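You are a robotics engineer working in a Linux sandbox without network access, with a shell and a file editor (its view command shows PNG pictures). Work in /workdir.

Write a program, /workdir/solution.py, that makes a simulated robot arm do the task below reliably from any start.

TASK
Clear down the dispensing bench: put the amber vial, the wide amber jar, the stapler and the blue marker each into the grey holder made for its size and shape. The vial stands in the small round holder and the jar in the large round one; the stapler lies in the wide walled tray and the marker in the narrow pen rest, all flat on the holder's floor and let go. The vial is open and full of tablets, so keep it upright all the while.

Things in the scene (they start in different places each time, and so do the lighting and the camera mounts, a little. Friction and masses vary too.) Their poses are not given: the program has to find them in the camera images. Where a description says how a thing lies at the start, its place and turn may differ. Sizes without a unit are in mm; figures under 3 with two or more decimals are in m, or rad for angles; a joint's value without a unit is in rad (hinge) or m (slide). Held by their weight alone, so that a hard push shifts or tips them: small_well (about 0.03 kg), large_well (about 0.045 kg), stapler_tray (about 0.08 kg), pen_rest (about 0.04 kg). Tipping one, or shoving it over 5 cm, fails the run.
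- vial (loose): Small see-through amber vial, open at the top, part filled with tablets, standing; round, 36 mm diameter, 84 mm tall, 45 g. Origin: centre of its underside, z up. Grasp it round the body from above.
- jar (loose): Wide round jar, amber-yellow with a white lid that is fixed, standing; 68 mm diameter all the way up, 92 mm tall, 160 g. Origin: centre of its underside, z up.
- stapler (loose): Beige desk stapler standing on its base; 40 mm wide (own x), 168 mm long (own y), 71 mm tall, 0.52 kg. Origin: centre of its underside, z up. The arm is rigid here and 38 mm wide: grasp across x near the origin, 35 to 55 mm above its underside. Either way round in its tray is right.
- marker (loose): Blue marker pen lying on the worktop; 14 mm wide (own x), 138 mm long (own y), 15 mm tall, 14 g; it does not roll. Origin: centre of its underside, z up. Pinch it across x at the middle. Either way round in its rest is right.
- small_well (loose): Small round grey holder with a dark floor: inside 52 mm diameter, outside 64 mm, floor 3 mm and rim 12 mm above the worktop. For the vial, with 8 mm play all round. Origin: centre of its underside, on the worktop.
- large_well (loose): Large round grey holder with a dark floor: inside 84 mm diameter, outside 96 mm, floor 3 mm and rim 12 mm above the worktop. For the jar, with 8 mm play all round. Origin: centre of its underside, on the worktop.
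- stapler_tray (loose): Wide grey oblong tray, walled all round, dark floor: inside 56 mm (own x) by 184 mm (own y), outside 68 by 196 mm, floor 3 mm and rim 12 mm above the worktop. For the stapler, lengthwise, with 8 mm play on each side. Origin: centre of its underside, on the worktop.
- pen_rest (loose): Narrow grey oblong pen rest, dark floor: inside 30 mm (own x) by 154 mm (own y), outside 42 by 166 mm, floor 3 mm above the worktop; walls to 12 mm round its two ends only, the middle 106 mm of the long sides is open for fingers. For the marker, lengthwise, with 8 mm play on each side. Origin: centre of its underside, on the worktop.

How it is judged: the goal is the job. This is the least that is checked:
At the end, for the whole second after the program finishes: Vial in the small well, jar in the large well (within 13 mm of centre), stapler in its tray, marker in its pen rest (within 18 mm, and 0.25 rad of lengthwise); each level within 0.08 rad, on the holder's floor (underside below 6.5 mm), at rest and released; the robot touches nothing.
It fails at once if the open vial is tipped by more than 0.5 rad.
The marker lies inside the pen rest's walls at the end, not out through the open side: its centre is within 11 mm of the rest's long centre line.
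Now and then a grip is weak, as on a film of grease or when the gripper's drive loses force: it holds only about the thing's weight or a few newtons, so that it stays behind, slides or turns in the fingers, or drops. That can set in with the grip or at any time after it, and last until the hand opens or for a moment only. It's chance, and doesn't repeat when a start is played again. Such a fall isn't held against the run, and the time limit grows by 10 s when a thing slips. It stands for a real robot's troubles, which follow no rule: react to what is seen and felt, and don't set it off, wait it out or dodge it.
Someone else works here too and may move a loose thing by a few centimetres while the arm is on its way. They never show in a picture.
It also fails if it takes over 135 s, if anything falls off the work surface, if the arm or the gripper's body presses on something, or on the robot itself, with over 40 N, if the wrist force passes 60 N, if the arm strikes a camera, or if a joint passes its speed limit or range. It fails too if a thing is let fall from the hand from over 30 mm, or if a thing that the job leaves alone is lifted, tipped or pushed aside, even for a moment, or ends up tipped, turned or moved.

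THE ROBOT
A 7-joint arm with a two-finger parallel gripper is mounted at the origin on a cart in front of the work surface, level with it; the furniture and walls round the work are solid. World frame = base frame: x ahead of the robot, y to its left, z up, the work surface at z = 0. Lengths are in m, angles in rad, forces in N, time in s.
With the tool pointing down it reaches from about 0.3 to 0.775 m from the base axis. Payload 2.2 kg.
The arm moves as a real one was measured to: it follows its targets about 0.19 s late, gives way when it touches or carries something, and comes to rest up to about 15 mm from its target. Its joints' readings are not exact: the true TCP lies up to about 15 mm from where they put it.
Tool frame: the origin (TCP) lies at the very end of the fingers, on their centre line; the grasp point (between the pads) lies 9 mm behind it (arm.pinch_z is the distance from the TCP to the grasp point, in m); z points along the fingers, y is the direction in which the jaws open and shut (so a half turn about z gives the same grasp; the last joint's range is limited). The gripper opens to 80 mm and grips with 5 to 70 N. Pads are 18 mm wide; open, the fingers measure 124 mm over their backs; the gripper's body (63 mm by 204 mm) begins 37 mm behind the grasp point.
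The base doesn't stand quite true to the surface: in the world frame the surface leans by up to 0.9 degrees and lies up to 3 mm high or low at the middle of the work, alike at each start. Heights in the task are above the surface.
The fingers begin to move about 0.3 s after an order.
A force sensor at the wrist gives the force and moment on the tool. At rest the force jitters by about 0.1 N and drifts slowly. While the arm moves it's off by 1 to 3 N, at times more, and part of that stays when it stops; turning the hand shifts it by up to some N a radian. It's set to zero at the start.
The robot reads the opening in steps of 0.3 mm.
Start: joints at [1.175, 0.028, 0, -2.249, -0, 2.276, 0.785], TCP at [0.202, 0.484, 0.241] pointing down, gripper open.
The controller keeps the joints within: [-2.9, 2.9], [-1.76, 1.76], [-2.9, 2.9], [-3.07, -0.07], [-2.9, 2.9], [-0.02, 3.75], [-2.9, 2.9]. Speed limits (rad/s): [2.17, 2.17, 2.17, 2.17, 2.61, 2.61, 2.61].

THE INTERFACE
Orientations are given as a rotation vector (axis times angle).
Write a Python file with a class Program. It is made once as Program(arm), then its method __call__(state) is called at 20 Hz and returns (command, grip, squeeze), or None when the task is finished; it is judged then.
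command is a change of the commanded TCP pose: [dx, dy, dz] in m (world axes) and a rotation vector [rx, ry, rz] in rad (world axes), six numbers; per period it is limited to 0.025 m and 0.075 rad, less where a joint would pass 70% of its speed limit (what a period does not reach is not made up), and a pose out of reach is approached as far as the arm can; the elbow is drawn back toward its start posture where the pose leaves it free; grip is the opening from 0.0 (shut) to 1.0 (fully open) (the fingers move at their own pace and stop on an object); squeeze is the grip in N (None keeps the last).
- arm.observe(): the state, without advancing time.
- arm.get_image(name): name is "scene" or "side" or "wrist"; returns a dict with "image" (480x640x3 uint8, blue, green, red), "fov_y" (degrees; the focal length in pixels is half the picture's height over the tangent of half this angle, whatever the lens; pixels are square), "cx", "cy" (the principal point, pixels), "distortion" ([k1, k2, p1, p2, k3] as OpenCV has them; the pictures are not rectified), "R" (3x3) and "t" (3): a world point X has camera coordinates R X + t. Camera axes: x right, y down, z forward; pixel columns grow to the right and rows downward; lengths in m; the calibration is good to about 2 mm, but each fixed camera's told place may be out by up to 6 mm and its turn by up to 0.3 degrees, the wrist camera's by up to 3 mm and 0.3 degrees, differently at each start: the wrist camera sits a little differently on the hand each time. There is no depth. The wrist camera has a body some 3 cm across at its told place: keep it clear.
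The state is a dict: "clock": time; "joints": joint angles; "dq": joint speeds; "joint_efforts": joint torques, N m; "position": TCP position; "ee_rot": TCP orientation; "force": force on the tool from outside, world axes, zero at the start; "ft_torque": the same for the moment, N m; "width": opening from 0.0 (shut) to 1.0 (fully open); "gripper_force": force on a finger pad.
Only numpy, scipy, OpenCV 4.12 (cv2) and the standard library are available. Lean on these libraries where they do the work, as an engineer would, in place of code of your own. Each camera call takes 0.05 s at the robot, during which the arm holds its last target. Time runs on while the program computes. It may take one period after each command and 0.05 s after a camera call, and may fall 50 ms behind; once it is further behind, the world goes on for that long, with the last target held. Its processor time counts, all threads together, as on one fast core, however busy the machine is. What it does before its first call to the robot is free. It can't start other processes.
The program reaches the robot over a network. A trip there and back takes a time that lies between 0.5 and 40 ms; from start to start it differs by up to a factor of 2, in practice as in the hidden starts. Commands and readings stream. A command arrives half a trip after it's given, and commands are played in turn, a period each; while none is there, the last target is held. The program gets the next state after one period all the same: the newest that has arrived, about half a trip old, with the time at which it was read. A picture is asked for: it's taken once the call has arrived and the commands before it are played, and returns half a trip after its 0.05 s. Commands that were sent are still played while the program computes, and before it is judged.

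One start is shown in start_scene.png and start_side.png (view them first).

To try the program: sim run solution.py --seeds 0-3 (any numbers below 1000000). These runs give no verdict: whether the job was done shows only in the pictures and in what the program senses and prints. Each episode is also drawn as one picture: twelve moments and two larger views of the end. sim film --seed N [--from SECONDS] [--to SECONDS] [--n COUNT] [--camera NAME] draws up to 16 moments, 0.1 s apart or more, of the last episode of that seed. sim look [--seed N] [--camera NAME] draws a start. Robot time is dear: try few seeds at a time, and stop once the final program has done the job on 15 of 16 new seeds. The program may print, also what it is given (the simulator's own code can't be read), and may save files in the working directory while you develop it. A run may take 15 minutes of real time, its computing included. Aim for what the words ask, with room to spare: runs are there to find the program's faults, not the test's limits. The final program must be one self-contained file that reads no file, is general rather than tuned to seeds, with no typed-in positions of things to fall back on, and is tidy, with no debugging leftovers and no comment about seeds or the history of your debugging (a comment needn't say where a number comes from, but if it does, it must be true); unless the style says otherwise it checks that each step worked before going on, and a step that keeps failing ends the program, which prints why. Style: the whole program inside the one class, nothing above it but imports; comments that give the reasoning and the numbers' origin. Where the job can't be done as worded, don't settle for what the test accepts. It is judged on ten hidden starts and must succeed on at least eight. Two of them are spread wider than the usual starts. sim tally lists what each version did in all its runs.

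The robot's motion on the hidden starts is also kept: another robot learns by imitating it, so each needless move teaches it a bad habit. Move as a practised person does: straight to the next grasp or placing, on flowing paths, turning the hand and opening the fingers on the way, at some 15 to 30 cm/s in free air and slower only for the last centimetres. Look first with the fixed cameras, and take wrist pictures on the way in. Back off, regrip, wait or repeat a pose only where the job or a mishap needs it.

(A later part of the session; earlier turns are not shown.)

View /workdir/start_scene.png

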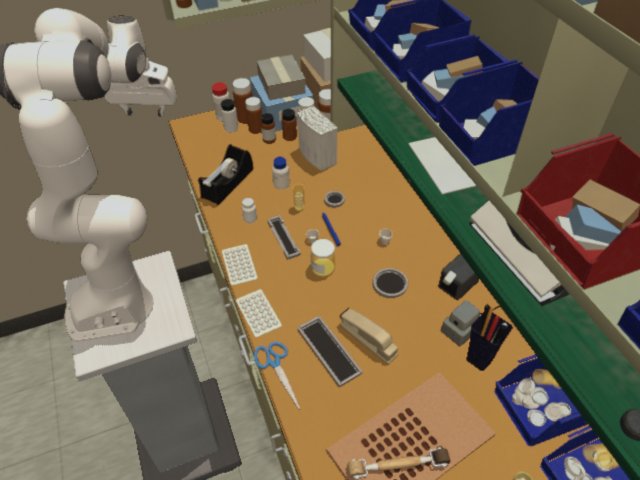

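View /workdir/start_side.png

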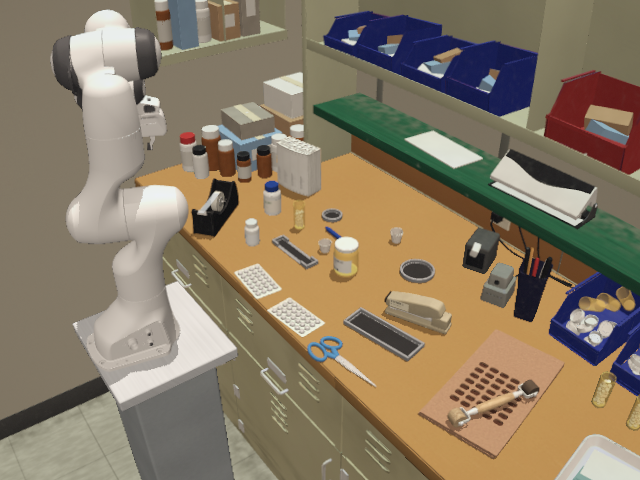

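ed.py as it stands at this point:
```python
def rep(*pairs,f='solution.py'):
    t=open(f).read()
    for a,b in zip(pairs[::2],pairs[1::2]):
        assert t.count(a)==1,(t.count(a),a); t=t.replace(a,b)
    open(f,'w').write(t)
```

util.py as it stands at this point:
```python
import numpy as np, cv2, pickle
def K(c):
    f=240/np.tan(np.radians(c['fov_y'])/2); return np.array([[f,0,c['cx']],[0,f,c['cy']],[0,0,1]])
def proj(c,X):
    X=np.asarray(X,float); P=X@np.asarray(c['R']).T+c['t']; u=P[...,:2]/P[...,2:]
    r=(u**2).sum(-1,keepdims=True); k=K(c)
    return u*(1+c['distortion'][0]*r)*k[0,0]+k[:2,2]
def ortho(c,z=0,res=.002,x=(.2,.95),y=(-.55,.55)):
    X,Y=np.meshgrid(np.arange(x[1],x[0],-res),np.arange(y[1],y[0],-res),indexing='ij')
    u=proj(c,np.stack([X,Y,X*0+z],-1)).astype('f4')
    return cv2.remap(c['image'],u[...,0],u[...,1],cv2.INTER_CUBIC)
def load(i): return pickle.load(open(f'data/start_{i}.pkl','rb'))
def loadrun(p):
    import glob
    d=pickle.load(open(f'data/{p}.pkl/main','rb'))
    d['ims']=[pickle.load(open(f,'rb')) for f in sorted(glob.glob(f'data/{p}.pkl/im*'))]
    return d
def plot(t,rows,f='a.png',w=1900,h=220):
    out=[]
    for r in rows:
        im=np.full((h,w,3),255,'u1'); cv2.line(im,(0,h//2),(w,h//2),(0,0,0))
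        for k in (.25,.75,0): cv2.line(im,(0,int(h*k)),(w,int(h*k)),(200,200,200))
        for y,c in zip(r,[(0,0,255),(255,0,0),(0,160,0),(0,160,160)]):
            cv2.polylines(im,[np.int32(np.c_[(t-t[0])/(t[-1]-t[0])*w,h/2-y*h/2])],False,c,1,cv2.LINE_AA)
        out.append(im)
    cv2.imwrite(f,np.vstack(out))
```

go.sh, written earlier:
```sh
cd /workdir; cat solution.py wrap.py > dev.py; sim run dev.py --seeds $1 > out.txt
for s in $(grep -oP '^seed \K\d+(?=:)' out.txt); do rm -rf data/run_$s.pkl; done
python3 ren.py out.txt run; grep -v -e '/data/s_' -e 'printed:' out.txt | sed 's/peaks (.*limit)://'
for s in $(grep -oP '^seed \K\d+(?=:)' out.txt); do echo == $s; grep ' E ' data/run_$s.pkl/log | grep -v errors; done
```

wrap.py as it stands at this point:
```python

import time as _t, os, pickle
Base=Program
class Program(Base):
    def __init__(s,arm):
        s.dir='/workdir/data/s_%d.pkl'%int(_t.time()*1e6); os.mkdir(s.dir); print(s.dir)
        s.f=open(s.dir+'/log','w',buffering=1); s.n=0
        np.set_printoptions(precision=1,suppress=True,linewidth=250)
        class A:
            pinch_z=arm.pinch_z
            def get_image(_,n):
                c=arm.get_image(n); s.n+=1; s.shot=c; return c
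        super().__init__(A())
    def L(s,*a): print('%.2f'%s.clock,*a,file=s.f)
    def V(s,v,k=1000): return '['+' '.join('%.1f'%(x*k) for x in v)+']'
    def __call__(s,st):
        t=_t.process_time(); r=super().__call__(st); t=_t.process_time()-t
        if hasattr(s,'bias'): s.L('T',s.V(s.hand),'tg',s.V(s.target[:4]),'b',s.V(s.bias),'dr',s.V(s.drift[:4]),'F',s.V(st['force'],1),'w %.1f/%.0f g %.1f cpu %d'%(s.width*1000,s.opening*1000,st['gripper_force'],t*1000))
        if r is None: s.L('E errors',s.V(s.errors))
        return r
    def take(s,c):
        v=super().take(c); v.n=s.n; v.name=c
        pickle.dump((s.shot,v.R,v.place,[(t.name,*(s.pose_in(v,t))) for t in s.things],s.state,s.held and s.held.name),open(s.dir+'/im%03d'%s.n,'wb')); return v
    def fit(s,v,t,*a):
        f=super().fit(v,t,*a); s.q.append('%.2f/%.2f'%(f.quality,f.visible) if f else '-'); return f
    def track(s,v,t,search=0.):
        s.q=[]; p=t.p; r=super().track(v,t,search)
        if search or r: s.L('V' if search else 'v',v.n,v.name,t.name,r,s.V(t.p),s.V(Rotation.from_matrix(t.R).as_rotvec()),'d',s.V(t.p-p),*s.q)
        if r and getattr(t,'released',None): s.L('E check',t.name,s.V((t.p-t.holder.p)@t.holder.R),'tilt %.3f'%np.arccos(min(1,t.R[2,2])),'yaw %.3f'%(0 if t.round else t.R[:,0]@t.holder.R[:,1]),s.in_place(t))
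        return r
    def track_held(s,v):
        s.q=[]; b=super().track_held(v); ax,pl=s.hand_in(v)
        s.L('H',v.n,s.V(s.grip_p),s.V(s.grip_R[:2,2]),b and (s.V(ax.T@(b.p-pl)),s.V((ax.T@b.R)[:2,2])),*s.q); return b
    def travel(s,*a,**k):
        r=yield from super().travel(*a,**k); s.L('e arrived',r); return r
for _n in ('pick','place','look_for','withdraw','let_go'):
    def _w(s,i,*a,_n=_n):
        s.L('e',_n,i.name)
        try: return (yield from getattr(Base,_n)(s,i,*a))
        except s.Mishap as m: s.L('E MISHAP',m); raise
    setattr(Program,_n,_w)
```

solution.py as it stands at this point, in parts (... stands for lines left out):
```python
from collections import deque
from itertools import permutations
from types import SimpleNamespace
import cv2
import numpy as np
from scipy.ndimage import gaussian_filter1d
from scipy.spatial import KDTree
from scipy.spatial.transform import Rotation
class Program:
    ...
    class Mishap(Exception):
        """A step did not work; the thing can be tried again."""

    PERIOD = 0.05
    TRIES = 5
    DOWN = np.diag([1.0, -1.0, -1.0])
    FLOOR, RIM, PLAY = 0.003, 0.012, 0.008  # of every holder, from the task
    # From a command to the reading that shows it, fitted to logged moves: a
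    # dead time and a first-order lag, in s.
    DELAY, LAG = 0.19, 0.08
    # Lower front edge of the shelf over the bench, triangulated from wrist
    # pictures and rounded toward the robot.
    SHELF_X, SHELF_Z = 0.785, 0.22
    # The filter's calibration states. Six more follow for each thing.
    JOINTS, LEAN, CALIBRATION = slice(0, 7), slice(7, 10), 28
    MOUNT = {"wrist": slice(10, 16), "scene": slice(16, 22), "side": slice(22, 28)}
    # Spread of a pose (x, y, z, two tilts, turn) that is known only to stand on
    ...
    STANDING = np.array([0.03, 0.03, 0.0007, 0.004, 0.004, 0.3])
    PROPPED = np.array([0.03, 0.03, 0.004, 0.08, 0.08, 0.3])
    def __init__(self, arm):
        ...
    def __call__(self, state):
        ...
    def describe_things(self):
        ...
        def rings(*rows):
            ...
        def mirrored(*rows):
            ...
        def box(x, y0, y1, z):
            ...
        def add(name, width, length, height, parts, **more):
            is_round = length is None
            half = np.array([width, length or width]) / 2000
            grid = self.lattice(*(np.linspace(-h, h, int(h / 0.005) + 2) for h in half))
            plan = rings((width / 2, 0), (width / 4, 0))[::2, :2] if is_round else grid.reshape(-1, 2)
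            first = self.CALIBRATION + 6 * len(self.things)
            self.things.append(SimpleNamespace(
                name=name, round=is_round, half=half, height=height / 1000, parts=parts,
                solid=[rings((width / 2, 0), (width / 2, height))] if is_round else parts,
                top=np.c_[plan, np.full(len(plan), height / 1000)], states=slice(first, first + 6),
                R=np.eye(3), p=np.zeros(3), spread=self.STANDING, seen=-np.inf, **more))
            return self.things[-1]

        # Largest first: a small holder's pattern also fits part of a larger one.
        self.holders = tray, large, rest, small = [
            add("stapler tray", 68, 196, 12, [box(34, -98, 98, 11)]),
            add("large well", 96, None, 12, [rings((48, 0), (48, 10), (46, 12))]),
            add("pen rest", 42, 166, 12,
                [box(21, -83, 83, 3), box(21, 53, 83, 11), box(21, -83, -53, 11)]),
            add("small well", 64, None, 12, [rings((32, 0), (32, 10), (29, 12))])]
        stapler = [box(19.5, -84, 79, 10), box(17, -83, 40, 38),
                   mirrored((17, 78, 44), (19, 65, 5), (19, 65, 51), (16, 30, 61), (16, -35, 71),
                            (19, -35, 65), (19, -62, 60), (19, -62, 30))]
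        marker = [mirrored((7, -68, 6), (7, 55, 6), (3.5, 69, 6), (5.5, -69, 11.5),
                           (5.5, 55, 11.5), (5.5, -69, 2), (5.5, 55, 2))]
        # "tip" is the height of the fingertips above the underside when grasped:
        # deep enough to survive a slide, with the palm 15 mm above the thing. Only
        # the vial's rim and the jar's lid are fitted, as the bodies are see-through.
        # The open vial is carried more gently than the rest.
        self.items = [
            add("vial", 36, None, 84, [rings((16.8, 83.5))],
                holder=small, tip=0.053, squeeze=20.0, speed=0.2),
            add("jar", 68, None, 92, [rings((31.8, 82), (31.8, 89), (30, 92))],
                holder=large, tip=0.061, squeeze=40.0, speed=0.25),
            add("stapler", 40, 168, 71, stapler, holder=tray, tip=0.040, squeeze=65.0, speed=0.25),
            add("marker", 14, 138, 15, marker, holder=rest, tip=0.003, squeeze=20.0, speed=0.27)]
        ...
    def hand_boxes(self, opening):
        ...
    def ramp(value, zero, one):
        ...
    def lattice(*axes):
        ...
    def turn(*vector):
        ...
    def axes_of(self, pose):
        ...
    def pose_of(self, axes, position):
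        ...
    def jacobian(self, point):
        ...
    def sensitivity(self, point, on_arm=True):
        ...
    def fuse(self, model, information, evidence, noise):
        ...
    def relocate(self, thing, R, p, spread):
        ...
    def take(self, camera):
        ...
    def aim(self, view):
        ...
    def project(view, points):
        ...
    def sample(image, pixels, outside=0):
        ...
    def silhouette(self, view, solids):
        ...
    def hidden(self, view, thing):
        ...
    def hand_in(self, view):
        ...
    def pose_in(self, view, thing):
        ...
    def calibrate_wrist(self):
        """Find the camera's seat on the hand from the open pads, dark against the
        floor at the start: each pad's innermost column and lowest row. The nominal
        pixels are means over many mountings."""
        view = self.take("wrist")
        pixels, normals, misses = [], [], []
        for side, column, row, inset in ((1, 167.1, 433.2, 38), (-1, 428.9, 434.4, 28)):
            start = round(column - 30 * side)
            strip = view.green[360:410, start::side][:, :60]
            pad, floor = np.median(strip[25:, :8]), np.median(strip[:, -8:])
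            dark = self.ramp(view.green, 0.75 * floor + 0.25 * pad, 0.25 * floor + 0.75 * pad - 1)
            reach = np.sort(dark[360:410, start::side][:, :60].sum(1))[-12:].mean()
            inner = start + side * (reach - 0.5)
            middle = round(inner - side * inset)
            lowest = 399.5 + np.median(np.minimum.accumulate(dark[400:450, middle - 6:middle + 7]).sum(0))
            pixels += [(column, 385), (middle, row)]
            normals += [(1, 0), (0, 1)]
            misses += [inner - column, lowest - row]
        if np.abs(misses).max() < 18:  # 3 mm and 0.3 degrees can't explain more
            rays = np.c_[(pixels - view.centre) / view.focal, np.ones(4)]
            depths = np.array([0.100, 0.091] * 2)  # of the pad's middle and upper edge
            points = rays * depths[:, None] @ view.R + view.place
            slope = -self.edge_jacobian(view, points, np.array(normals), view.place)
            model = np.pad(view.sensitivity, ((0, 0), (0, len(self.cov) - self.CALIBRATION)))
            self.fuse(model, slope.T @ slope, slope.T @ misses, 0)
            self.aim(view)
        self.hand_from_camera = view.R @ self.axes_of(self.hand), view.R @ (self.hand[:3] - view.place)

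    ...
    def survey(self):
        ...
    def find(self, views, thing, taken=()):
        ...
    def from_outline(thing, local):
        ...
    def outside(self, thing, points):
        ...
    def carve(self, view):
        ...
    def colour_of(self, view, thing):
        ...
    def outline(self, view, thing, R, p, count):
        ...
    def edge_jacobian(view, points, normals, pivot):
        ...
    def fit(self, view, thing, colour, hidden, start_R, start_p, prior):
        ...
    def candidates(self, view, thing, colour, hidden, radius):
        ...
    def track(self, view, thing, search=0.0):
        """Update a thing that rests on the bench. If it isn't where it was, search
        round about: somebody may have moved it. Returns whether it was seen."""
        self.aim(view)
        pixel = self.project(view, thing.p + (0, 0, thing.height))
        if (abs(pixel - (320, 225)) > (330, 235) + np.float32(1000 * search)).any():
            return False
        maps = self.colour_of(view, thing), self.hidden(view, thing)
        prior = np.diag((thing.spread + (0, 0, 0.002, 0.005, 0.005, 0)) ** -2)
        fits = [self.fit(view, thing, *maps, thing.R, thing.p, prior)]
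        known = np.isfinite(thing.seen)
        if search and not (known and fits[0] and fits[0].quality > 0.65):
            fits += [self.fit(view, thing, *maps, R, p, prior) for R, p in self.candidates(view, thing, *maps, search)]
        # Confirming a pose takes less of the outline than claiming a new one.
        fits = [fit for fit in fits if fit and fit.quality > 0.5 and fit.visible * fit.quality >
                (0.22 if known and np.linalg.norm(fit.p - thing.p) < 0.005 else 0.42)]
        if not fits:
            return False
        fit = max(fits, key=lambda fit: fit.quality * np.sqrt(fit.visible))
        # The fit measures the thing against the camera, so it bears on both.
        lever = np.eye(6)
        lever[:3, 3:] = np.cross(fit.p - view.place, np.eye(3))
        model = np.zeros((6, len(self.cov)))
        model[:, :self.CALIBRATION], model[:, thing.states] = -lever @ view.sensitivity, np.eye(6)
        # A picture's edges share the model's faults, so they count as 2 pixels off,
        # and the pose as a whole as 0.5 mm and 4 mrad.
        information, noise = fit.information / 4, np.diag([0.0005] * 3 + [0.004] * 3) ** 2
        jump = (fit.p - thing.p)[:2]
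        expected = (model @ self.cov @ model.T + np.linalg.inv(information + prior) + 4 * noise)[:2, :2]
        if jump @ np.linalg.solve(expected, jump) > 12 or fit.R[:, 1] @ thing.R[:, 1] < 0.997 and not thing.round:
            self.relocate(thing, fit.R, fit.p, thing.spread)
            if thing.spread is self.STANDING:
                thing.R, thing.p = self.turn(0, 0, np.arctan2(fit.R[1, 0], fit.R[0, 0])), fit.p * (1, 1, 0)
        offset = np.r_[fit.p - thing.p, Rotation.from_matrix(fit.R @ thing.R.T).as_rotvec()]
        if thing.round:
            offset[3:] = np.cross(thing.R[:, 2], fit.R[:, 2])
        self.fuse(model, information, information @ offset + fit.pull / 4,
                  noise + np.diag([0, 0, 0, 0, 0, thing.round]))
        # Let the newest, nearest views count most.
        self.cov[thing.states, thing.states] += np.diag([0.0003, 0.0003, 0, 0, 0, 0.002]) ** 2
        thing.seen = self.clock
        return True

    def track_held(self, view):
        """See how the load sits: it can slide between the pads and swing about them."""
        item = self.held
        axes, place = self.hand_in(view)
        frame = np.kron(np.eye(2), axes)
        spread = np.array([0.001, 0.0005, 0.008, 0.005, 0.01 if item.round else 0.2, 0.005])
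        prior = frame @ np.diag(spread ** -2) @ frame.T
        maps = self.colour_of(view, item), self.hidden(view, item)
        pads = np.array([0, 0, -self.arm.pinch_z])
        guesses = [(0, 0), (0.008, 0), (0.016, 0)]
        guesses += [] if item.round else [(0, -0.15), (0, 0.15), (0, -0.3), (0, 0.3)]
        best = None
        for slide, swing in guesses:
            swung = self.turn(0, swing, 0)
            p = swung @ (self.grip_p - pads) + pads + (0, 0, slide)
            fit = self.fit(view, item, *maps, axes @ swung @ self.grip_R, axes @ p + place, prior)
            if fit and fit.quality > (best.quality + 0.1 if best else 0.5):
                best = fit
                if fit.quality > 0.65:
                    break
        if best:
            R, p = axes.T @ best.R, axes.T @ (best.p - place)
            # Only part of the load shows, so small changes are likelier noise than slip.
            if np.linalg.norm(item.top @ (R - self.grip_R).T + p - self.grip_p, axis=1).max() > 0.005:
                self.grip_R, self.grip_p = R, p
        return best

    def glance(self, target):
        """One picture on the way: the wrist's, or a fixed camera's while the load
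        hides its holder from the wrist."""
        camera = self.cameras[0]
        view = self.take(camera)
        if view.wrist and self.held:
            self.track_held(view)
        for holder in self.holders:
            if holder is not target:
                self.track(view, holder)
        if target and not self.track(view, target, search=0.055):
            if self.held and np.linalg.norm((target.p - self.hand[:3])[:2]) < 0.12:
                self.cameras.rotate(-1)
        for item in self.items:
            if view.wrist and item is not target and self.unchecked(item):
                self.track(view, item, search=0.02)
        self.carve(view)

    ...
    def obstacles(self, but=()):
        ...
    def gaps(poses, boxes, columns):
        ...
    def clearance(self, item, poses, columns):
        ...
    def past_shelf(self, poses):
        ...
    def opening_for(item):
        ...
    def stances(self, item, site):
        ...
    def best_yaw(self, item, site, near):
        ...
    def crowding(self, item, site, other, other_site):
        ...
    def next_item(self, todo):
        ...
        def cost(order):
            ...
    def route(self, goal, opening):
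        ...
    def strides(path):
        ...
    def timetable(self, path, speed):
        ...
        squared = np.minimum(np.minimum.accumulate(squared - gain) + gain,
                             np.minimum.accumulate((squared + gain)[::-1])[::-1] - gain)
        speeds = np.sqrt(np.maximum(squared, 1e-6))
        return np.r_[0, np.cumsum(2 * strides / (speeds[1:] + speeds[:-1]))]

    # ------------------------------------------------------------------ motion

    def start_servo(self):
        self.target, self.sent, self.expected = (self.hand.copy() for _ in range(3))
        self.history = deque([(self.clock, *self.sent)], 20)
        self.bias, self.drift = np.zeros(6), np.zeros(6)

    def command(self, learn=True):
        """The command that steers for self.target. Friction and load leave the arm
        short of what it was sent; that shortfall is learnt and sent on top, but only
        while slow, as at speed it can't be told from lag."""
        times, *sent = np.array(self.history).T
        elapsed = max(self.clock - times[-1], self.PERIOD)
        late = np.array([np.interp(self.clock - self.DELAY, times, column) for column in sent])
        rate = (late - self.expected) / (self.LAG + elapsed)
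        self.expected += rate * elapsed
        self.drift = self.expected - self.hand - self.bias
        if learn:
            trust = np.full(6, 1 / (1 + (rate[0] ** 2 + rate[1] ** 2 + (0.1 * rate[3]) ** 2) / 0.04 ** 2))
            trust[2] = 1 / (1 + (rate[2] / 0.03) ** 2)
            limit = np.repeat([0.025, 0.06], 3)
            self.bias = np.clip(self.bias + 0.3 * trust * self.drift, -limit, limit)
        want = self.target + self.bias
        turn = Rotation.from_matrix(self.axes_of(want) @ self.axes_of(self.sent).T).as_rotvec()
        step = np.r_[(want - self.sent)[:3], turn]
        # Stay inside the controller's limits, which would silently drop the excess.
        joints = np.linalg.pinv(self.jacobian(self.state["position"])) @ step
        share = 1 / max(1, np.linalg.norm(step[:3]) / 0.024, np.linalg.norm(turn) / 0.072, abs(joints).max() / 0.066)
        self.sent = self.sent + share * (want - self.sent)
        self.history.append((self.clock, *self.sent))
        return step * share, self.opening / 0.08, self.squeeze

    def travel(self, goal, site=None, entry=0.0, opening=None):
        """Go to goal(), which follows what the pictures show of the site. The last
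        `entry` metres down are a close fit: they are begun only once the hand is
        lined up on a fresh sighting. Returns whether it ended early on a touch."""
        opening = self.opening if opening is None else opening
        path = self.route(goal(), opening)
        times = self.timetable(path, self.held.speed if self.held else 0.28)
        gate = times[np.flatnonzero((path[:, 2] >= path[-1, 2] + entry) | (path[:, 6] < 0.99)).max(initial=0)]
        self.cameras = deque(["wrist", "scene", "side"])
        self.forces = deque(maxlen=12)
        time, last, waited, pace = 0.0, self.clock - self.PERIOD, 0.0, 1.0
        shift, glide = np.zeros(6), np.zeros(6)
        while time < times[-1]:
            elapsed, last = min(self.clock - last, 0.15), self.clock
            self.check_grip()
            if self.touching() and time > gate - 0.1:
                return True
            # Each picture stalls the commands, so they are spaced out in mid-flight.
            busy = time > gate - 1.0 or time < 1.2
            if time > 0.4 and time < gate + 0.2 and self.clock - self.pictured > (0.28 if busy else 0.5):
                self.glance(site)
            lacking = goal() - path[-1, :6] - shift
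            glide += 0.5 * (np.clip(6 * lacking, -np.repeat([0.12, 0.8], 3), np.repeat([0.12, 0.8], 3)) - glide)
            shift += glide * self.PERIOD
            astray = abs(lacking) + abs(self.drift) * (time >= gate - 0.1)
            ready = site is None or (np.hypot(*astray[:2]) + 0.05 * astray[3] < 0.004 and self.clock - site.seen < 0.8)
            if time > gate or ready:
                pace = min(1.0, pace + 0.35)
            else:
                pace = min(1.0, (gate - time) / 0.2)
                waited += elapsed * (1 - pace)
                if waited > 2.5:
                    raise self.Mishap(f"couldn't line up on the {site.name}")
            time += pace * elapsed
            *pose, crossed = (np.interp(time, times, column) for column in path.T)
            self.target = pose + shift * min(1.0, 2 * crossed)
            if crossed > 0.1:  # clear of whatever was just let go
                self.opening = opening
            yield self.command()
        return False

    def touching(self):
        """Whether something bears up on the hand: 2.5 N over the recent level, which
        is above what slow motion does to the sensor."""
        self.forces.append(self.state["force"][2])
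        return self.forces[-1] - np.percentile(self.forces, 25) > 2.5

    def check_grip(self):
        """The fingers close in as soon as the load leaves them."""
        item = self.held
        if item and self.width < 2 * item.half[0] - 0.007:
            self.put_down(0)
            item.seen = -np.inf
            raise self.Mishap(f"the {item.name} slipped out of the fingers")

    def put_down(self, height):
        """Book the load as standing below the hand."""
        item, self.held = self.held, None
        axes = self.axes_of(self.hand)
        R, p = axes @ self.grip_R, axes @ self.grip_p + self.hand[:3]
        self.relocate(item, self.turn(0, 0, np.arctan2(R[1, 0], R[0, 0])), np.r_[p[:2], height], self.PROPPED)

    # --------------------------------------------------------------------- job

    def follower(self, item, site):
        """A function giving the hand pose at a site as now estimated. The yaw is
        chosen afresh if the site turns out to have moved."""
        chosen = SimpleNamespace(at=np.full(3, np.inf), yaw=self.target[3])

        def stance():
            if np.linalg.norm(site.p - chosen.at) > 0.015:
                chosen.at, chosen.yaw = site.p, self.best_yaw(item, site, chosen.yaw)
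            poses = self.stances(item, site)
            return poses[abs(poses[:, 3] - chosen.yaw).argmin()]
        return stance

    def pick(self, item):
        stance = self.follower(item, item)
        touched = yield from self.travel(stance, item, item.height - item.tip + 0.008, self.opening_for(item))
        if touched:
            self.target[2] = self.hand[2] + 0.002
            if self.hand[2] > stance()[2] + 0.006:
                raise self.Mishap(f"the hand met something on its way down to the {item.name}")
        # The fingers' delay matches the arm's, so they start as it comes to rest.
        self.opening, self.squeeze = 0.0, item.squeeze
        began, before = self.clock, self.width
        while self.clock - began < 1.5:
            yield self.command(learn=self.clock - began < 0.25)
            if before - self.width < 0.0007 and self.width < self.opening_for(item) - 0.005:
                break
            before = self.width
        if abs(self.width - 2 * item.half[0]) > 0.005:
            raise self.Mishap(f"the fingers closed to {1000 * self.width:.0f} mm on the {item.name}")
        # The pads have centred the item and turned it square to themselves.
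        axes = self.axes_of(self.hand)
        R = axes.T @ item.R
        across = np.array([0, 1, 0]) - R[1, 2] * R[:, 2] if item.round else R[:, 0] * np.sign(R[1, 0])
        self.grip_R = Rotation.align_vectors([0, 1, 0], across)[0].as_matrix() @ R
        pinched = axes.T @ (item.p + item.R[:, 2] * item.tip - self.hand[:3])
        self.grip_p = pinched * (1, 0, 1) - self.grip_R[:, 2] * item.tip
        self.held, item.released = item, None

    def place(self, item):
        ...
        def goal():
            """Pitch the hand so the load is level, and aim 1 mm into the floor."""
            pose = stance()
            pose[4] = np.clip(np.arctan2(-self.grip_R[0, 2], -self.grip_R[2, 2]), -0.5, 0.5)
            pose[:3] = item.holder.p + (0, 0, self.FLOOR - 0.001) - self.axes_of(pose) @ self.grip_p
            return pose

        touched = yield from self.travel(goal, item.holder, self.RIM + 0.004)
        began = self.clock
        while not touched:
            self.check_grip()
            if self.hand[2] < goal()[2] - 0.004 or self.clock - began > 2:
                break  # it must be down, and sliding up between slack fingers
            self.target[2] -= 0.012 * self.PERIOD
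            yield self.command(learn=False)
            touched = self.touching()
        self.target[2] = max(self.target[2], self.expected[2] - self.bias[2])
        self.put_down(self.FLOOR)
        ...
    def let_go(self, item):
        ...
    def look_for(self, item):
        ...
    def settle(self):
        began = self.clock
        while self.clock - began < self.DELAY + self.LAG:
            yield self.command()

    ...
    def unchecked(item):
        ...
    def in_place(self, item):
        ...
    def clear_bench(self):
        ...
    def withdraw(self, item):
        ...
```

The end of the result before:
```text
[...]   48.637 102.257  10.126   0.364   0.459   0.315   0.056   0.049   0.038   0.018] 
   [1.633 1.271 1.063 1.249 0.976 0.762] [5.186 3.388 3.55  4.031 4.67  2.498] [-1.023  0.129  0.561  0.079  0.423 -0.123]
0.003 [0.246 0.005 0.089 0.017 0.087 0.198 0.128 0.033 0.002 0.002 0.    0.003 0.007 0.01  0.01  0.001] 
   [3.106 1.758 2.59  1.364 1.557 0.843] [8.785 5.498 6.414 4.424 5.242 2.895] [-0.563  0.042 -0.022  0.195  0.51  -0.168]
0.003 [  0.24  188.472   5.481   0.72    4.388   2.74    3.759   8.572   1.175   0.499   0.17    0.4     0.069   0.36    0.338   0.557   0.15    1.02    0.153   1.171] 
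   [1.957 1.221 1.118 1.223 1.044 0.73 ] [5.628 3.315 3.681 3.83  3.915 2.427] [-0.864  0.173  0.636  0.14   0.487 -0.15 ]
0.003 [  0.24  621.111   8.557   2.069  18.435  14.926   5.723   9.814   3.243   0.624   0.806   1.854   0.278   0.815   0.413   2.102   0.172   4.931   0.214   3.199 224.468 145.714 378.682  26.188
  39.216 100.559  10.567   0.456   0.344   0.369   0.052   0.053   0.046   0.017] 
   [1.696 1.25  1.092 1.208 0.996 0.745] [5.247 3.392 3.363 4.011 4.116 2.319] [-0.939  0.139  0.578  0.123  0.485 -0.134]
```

```bash
cd /workdir; python3 - <<'E'
from ed import rep
t=open('solution.py').read()
a=t.index('    def start_servo'); b=t.index('    def check_grip')
t=t[:a]+'''    def start_servo(self):
        self.target, self.last_target, self.sent = (self.hand.copy() for _ in range(3))
        self.velocity, self.bias, self.drift = np.zeros((3, 6))
        self.acceleration, self.friction = np.zeros(3), np.zeros(7)
        self.meant = deque([self.hand] * 2, 2)
        self.history = deque(maxlen=20)

    def feed_forward(self, jacobian):
        """How far the command must lead the target for the arm's springs to overcome
        damping, dry friction, inertia and the load. The coefficients were fitted to
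        logged moves. Only their ratios could be, so a newton counts as about 0.3."""
        velocity = (self.target - self.last_target) / self.PERIOD
        self.acceleration += 0.6 * (np.clip((velocity - self.velocity)[:3] / self.PERIOD, -1, 1) - self.acceleration)
        self.velocity, self.last_target = velocity, self.target.copy()
        speeds = np.linalg.pinv(jacobian) @ np.r_[velocity[:3] + self.acceleration * self.PERIOD / 2, 0, 0, velocity[3]]
        # Dry friction keeps its sign at rest and turns over within 4 mrad.
        self.friction = np.clip(self.friction + speeds * self.PERIOD / 0.002, -1, 1)
        force = 1.15 * self.acceleration
        if self.held:
            force += 0.3 * self.held.mass * (self.acceleration + (0, 0, 9.81))
        torque = (speeds * (1.2, 4.7, 3.2, 4.0, 4.0, 1.3, 0.7) + jacobian[:3].T @ force
                  + self.friction * (0.16, 0.41, 0.08, 0.37, 0.3, 0.57, 0.155))
        stiffness = np.diag([40, 30, 50, 25, 35, 25, 10]) + jacobian.T * np.repeat([185, 5.6], 3) @ jacobian
        lead = jacobian @ np.linalg.solve(stiffness, torque)
        return np.r_[lead[:3], (lead[3:] @ self.turn(0, 0, self.target[3]))[::-1]]

    def command(self, learn=1.0):
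        """The command that steers for self.target. What the arm still falls short by
        is learnt and sent on top, mostly while slow, as at speed it can't be told from
        lag. `learn` turns that off along the axes where the hand is in contact."""
        # The last command was played in the last period, whatever pause came before.
        self.history += [(self.clock - back * self.PERIOD, *pose) for back, pose in zip((1.9, 1), self.meant)]
        times, *meant = np.array(self.history).T
        expected, earlier = np.array([np.interp(self.clock - self.DELAY - np.array([0, 0.1]), times, column)
                                      for column in meant]).T
        rate = (expected - earlier) / 0.1
        self.drift = expected - self.hand - self.bias
        trust = np.full(6, 1 / (1 + (rate[0] ** 2 + rate[1] ** 2 + (0.1 * rate[3]) ** 2) / 0.08 ** 2))
        trust[2] = 1 / (1 + (rate[2] / 0.04) ** 2)
        limit = np.repeat([0.025, 0.06], 3)
        self.bias = np.clip(self.bias + 0.22 * trust * learn * self.drift, -limit, limit)
        jacobian = self.jacobian(self.state["position"])
        lead = self.feed_forward(jacobian)
        want = self.target + self.bias + lead
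        turn = Rotation.from_matrix(self.axes_of(want) @ self.axes_of(self.sent).T).as_rotvec()
        step = np.r_[(want - self.sent)[:3], turn]
        # Stay inside the controller's limits, which would silently drop the excess.
        share = 1 / max(1, np.linalg.norm(step[:3]) / 0.024, np.linalg.norm(turn) / 0.072,
                        abs(np.linalg.pinv(jacobian) @ step).max() / 0.066)
        self.sent = self.sent + share * (want - self.sent)
        self.meant.append(self.sent - lead)
        return step * share, self.opening / 0.08, self.squeeze

    def halt(self, height):
        """Stop pressing down: from now on aim for this height."""
        self.target[2] = self.last_target[2] = height
        self.friction *= 0

    def travel(self, goal, site=None, entry=0.0, opening=None):
        """Go to goal(), which follows what the pictures show of the site. The last
        `entry` metres down are a close fit: they are begun only once the hand is
        lined up on a fresh sighting. Returns whether it ended early on a touch."""
        opening = self.opening if opening is None else opening
        path = self.route(goal(), opening)
        times = self.timetable(path, self.held.speed if self.held else 0.29)
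        gate = times[np.flatnonzero((path[:, 2] >= path[-1, 2] + entry) | (path[:, 6] < 0.99)).max(initial=0)]
        self.cameras = deque(["wrist", "scene", "side"])
        self.forces = deque(maxlen=16)
        time, waited, pace = 0.0, 0.0, 1.0
        shift, glide = np.zeros((2, 6))
        while time < times[-1]:
            self.check_grip()
            if self.bearing() > 3.5 and time > gate - 0.1:
                return True
            # Each picture stalls the commands, so they are taken only where they tell:
            # on the way in, on leaving an item just put down, and now and then of a load.
            arriving = site and gate - 0.8 < time < gate + 0.1
            leaving = 0.5 < time < 1.2 and any(map(self.unchecked, self.items))
            carrying = self.held and 0.55 < time < gate
            if self.clock - self.pictured > (0.36 if arriving or leaving else 0.7 if carrying else np.inf):
                self.glance(site)
            lacking = goal() - path[-1, :6] - shift
            fastest = np.repeat([0.12, 0.8], 3)
            glide += 0.5 * (np.clip(5 * lacking, -fastest, fastest) - glide)
            shift += glide * self.PERIOD
            # What is lacking shrinks as the gate nears, so only the rest counts.
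            ahead = max(gate - time, 0)
            astray = abs(lacking) * np.exp(-5 * ahead) + abs(self.drift) * (ahead < 0.1)
            ready = site is None or (np.hypot(*astray[:2]) + 0.05 * astray[3] < 0.005 and self.clock - site.seen < 0.8)
            if ready or time > gate:
                pace = min(1.0, pace + 0.25)
            else:
                pace = min(1.0, ahead / 0.2)
                waited += self.PERIOD * (1 - pace)
                if waited > 2:
                    raise self.Mishap(f"couldn't line up on the {site.name}")
            time += pace * self.PERIOD
            *pose, crossed = (np.interp(time, times, column) for column in path.T)
            self.target = pose + shift * min(1.0, 2 * crossed)
            if crossed > 0.1:  # clear of whatever was just let go
                self.opening = opening
            yield self.command()
        return False

    def bearing(self):
        """How hard something bears up on the hand, over the sensor's recent level."""
        self.forces.append(self.state["force"][2])
        return self.forces[-1] - np.median(self.forces)

'''+t[b:]
open('solution.py','w').write(t)
rep('''    # From a command to the reading that shows it, fitted to logged moves: a
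    # dead time and a first-order lag, in s.
    DELAY, LAG = 0.19, 0.08
''','''    DELAY = 0.235  # from a command to the reading that shows it, fitted to logged moves
''','self.DELAY + self.LAG','self.DELAY',
'''            model = np.pad(view.sensitivity, ((0, 0), (0, len(self.cov) - self.CALIBRATION)))
''','''            model = np.zeros((6, len(self.cov)))
            model[:, self.MOUNT["wrist"]] = view.sensitivity[:, self.MOUNT["wrist"]]
''',
'holder=small, ','holder=small, mass=0.045, ','holder=large, ','holder=large, mass=0.16, ','holder=tray, ','holder=tray, mass=0.52, ','holder=rest, tip=0.003','holder=rest, mass=0.014, tip=0.004',
'''        maps = self.colour_of(view, item), self.hidden(view, item)
        pads''','''        hidden = np.zeros((480, 640), np.uint8)
        hidden[448 if item.round else 335:] = 1  # a rim or lid stands above the fingers
        maps = self.colour_of(view, item), hidden
        pads''',
'''            if holder is not target:
                self.track(view, holder)''','''            if holder is not target:
                nudged = any(item.holder is holder and self.unchecked(item) for item in self.items)
                self.track(view, holder, search=0.02 * nudged)''',
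'self.target[2] = self.hand[2] + 0.002','self.halt(self.hand[2] + 0.003)',
'''            if self.hand[2] < goal()[2] - 0.004 or self.clock - began > 2:
                break  # it must be down, and sliding up between slack fingers
            self.target[2] -= 0.012 * self.PERIOD
            yield self.command(learn=False)
            touched = self.touching()
        self.target[2] = max(self.target[2], self.expected[2] - self.bias[2])
''','''            if self.hand[2] < stance()[2] - 0.003 or self.clock - began > 3:
                break  # it must be down, and sliding up between slack fingers
            self.target[2] -= 0.012 * self.PERIOD
            yield self.command(learn=np.arange(6) != 2)
            touched = self.bearing() > 1.3 + 2 * item.mass
        self.halt(self.hand[2])
''')
rep("s.V(st['force'],1),","s.V(st['force'],1),'M',s.V(st['ft_torque'][:2]),",f='wrap.py')
E
cat > pl.py <<'E'
import sys,re
from util import *
def rd(s): return np.array([[float(x) for x in re.findall(r'-?\d+\.?\d*',l)] for l in open(f'data/run_{s}.pkl/log') if ' T ' in l])
if __name__=='__main__':
  rows=[]
  for s in sys.argv[1:]:
    A=rd(s); t=A[:,0]; v=np.linalg.norm(np.gradient(A[:,1:4],t,axis=0),axis=1); T=np.linspace(0,36,1500); f=lambda y:np.interp(T,t,y)
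    rows+=[[f(v/200-1),f(A[:,3]/125-1),f(A[:,26]/80-1)],[f(A[:,17]/10),f(A[:,18]/10),f(A[:,19]/10),f(A[:,23]/10)]]
  plot(T,rows)
E
bash go.sh 10,20,23,1; python3 pl.py 10 20 23 1
```

View /workdir/a.png

```text
seed 10: ran (37.98 s, 1.02 s of it while the program computed)
   {'wrist_N': 7.09, 'joint_speed': 0.5}
    Trying again: the stapler slipped out of the fingers.
    Trying again: the marker slipped out of the fingers.
    All four things were seen in their holders.
seed 20: ran (43.52 s, 1.04 s of it while the program computed)
   {'wrist_N': 8.05, 'joint_speed': 0.44}; upsets: ['vial was moved 26 mm at 3.5 s']
    Trying again: the stapler slipped out of the fingers.
    Trying again: the stapler slipped out of the fingers.
    All four things were seen in their holders.
seed 23: ran (41.18 s, 1.94 s of it while the program computed)
   {'wrist_N': 6.25, 'joint_speed': 0.47}; upsets: ['vial was moved 27 mm at 2.2 s']
    Trying again: the stapler wasn't seen in its holder.
    Trying again: the stapler wasn't seen in its holder.
    Trying again: the stapler wasn't seen in its holder.
    Trying again: the stapler wasn't seen in its holder.
    Stopping after 5 tries: the stapler wasn't seen in its holder.
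seed 1: ran (37.23 s, 0.87 s of it while the program computed)
   {'wrist_N': 5.07, 'joint_speed': 0.32}
    All four things were seen in their holders.
seed 1 drawn, picture: /workdir/pics/film_39_1.png
seed 10 drawn, picture: /workdir/pics/film_39_10.png
seed 20 drawn, picture: /workdir/pics/film_39_20.png
seed 23 drawn, picture: /workdir/pics/film_39_23.png
4 run
== 10
8.71 E check jar [0.4 2.8 2.5] tilt 0.011 yaw 0.000 True
11.88 E MISHAP the stapler slipped out of the fingers
19.89 E check stapler [2.0 -1.6 3.5] tilt 0.055 yaw -0.000 True
25.70 E check vial [1.5 0.8 2.8] tilt 0.008 yaw 0.000 True
28.48 E MISHAP the marker slipped out of the fingers
35.95 E check marker [2.6 -0.6 4.5] tilt 0.007 yaw -0.006 True
36.58 E check marker [2.6 -0.6 4.7] tilt 0.008 yaw -0.007 True
== 20
9.07 E check jar [1.5 0.9 3.0] tilt 0.011 yaw 0.000 True
13.05 E MISHAP the stapler slipped out of the fingers
17.51 E MISHAP the stapler slipped out of the fingers
26.17 E check marker [1.6 -0.0 3.5] tilt 0.017 yaw 0.007 True
34.20 E check stapler [2.7 1.2 2.8] tilt 0.027 yaw -0.027 True
41.50 E check vial [0.9 0.2 2.9] tilt 0.013 yaw 0.000 True
42.10 E check vial [1.0 0.4 2.8] tilt 0.014 yaw 0.000 True
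== 23
9.15 E check marker [1.2 -0.4 4.8] tilt 0.012 yaw 0.007 True
18.79 E check vial [-1.3 2.5 3.2] tilt 0.025 yaw 0.000 True
26.14 E check jar [-0.6 1.4 2.8] tilt 0.021 yaw 0.000 True
33.15 E MISHAP the stapler wasn't seen in its holder
35.82 E MISHAP the stapler wasn't seen in its holder
37.28 E MISHAP the stapler wasn't seen in its holder
38.52 E MISHAP the stapler wasn't seen in its holder
39.76 E MISHAP the stapler wasn't seen in its holder
== 1
9.93 E check jar [4.4 1.7 2.5] tilt 0.013 yaw 0.000 True
18.12 E check vial [0.9 2.1 2.5] tilt 0.017 yaw 0.000 True
26.73 E check marker [1.6 -0.4 3.5] tilt 0.011 yaw -0.006 True
35.25 E check stapler [-1.7 -4.8 2.9] tilt 0.040 yaw -0.013 True
35.83 E check stapler [-0.4 -5.3 3.9] tilt 0.032 yaw -0.009 True
```

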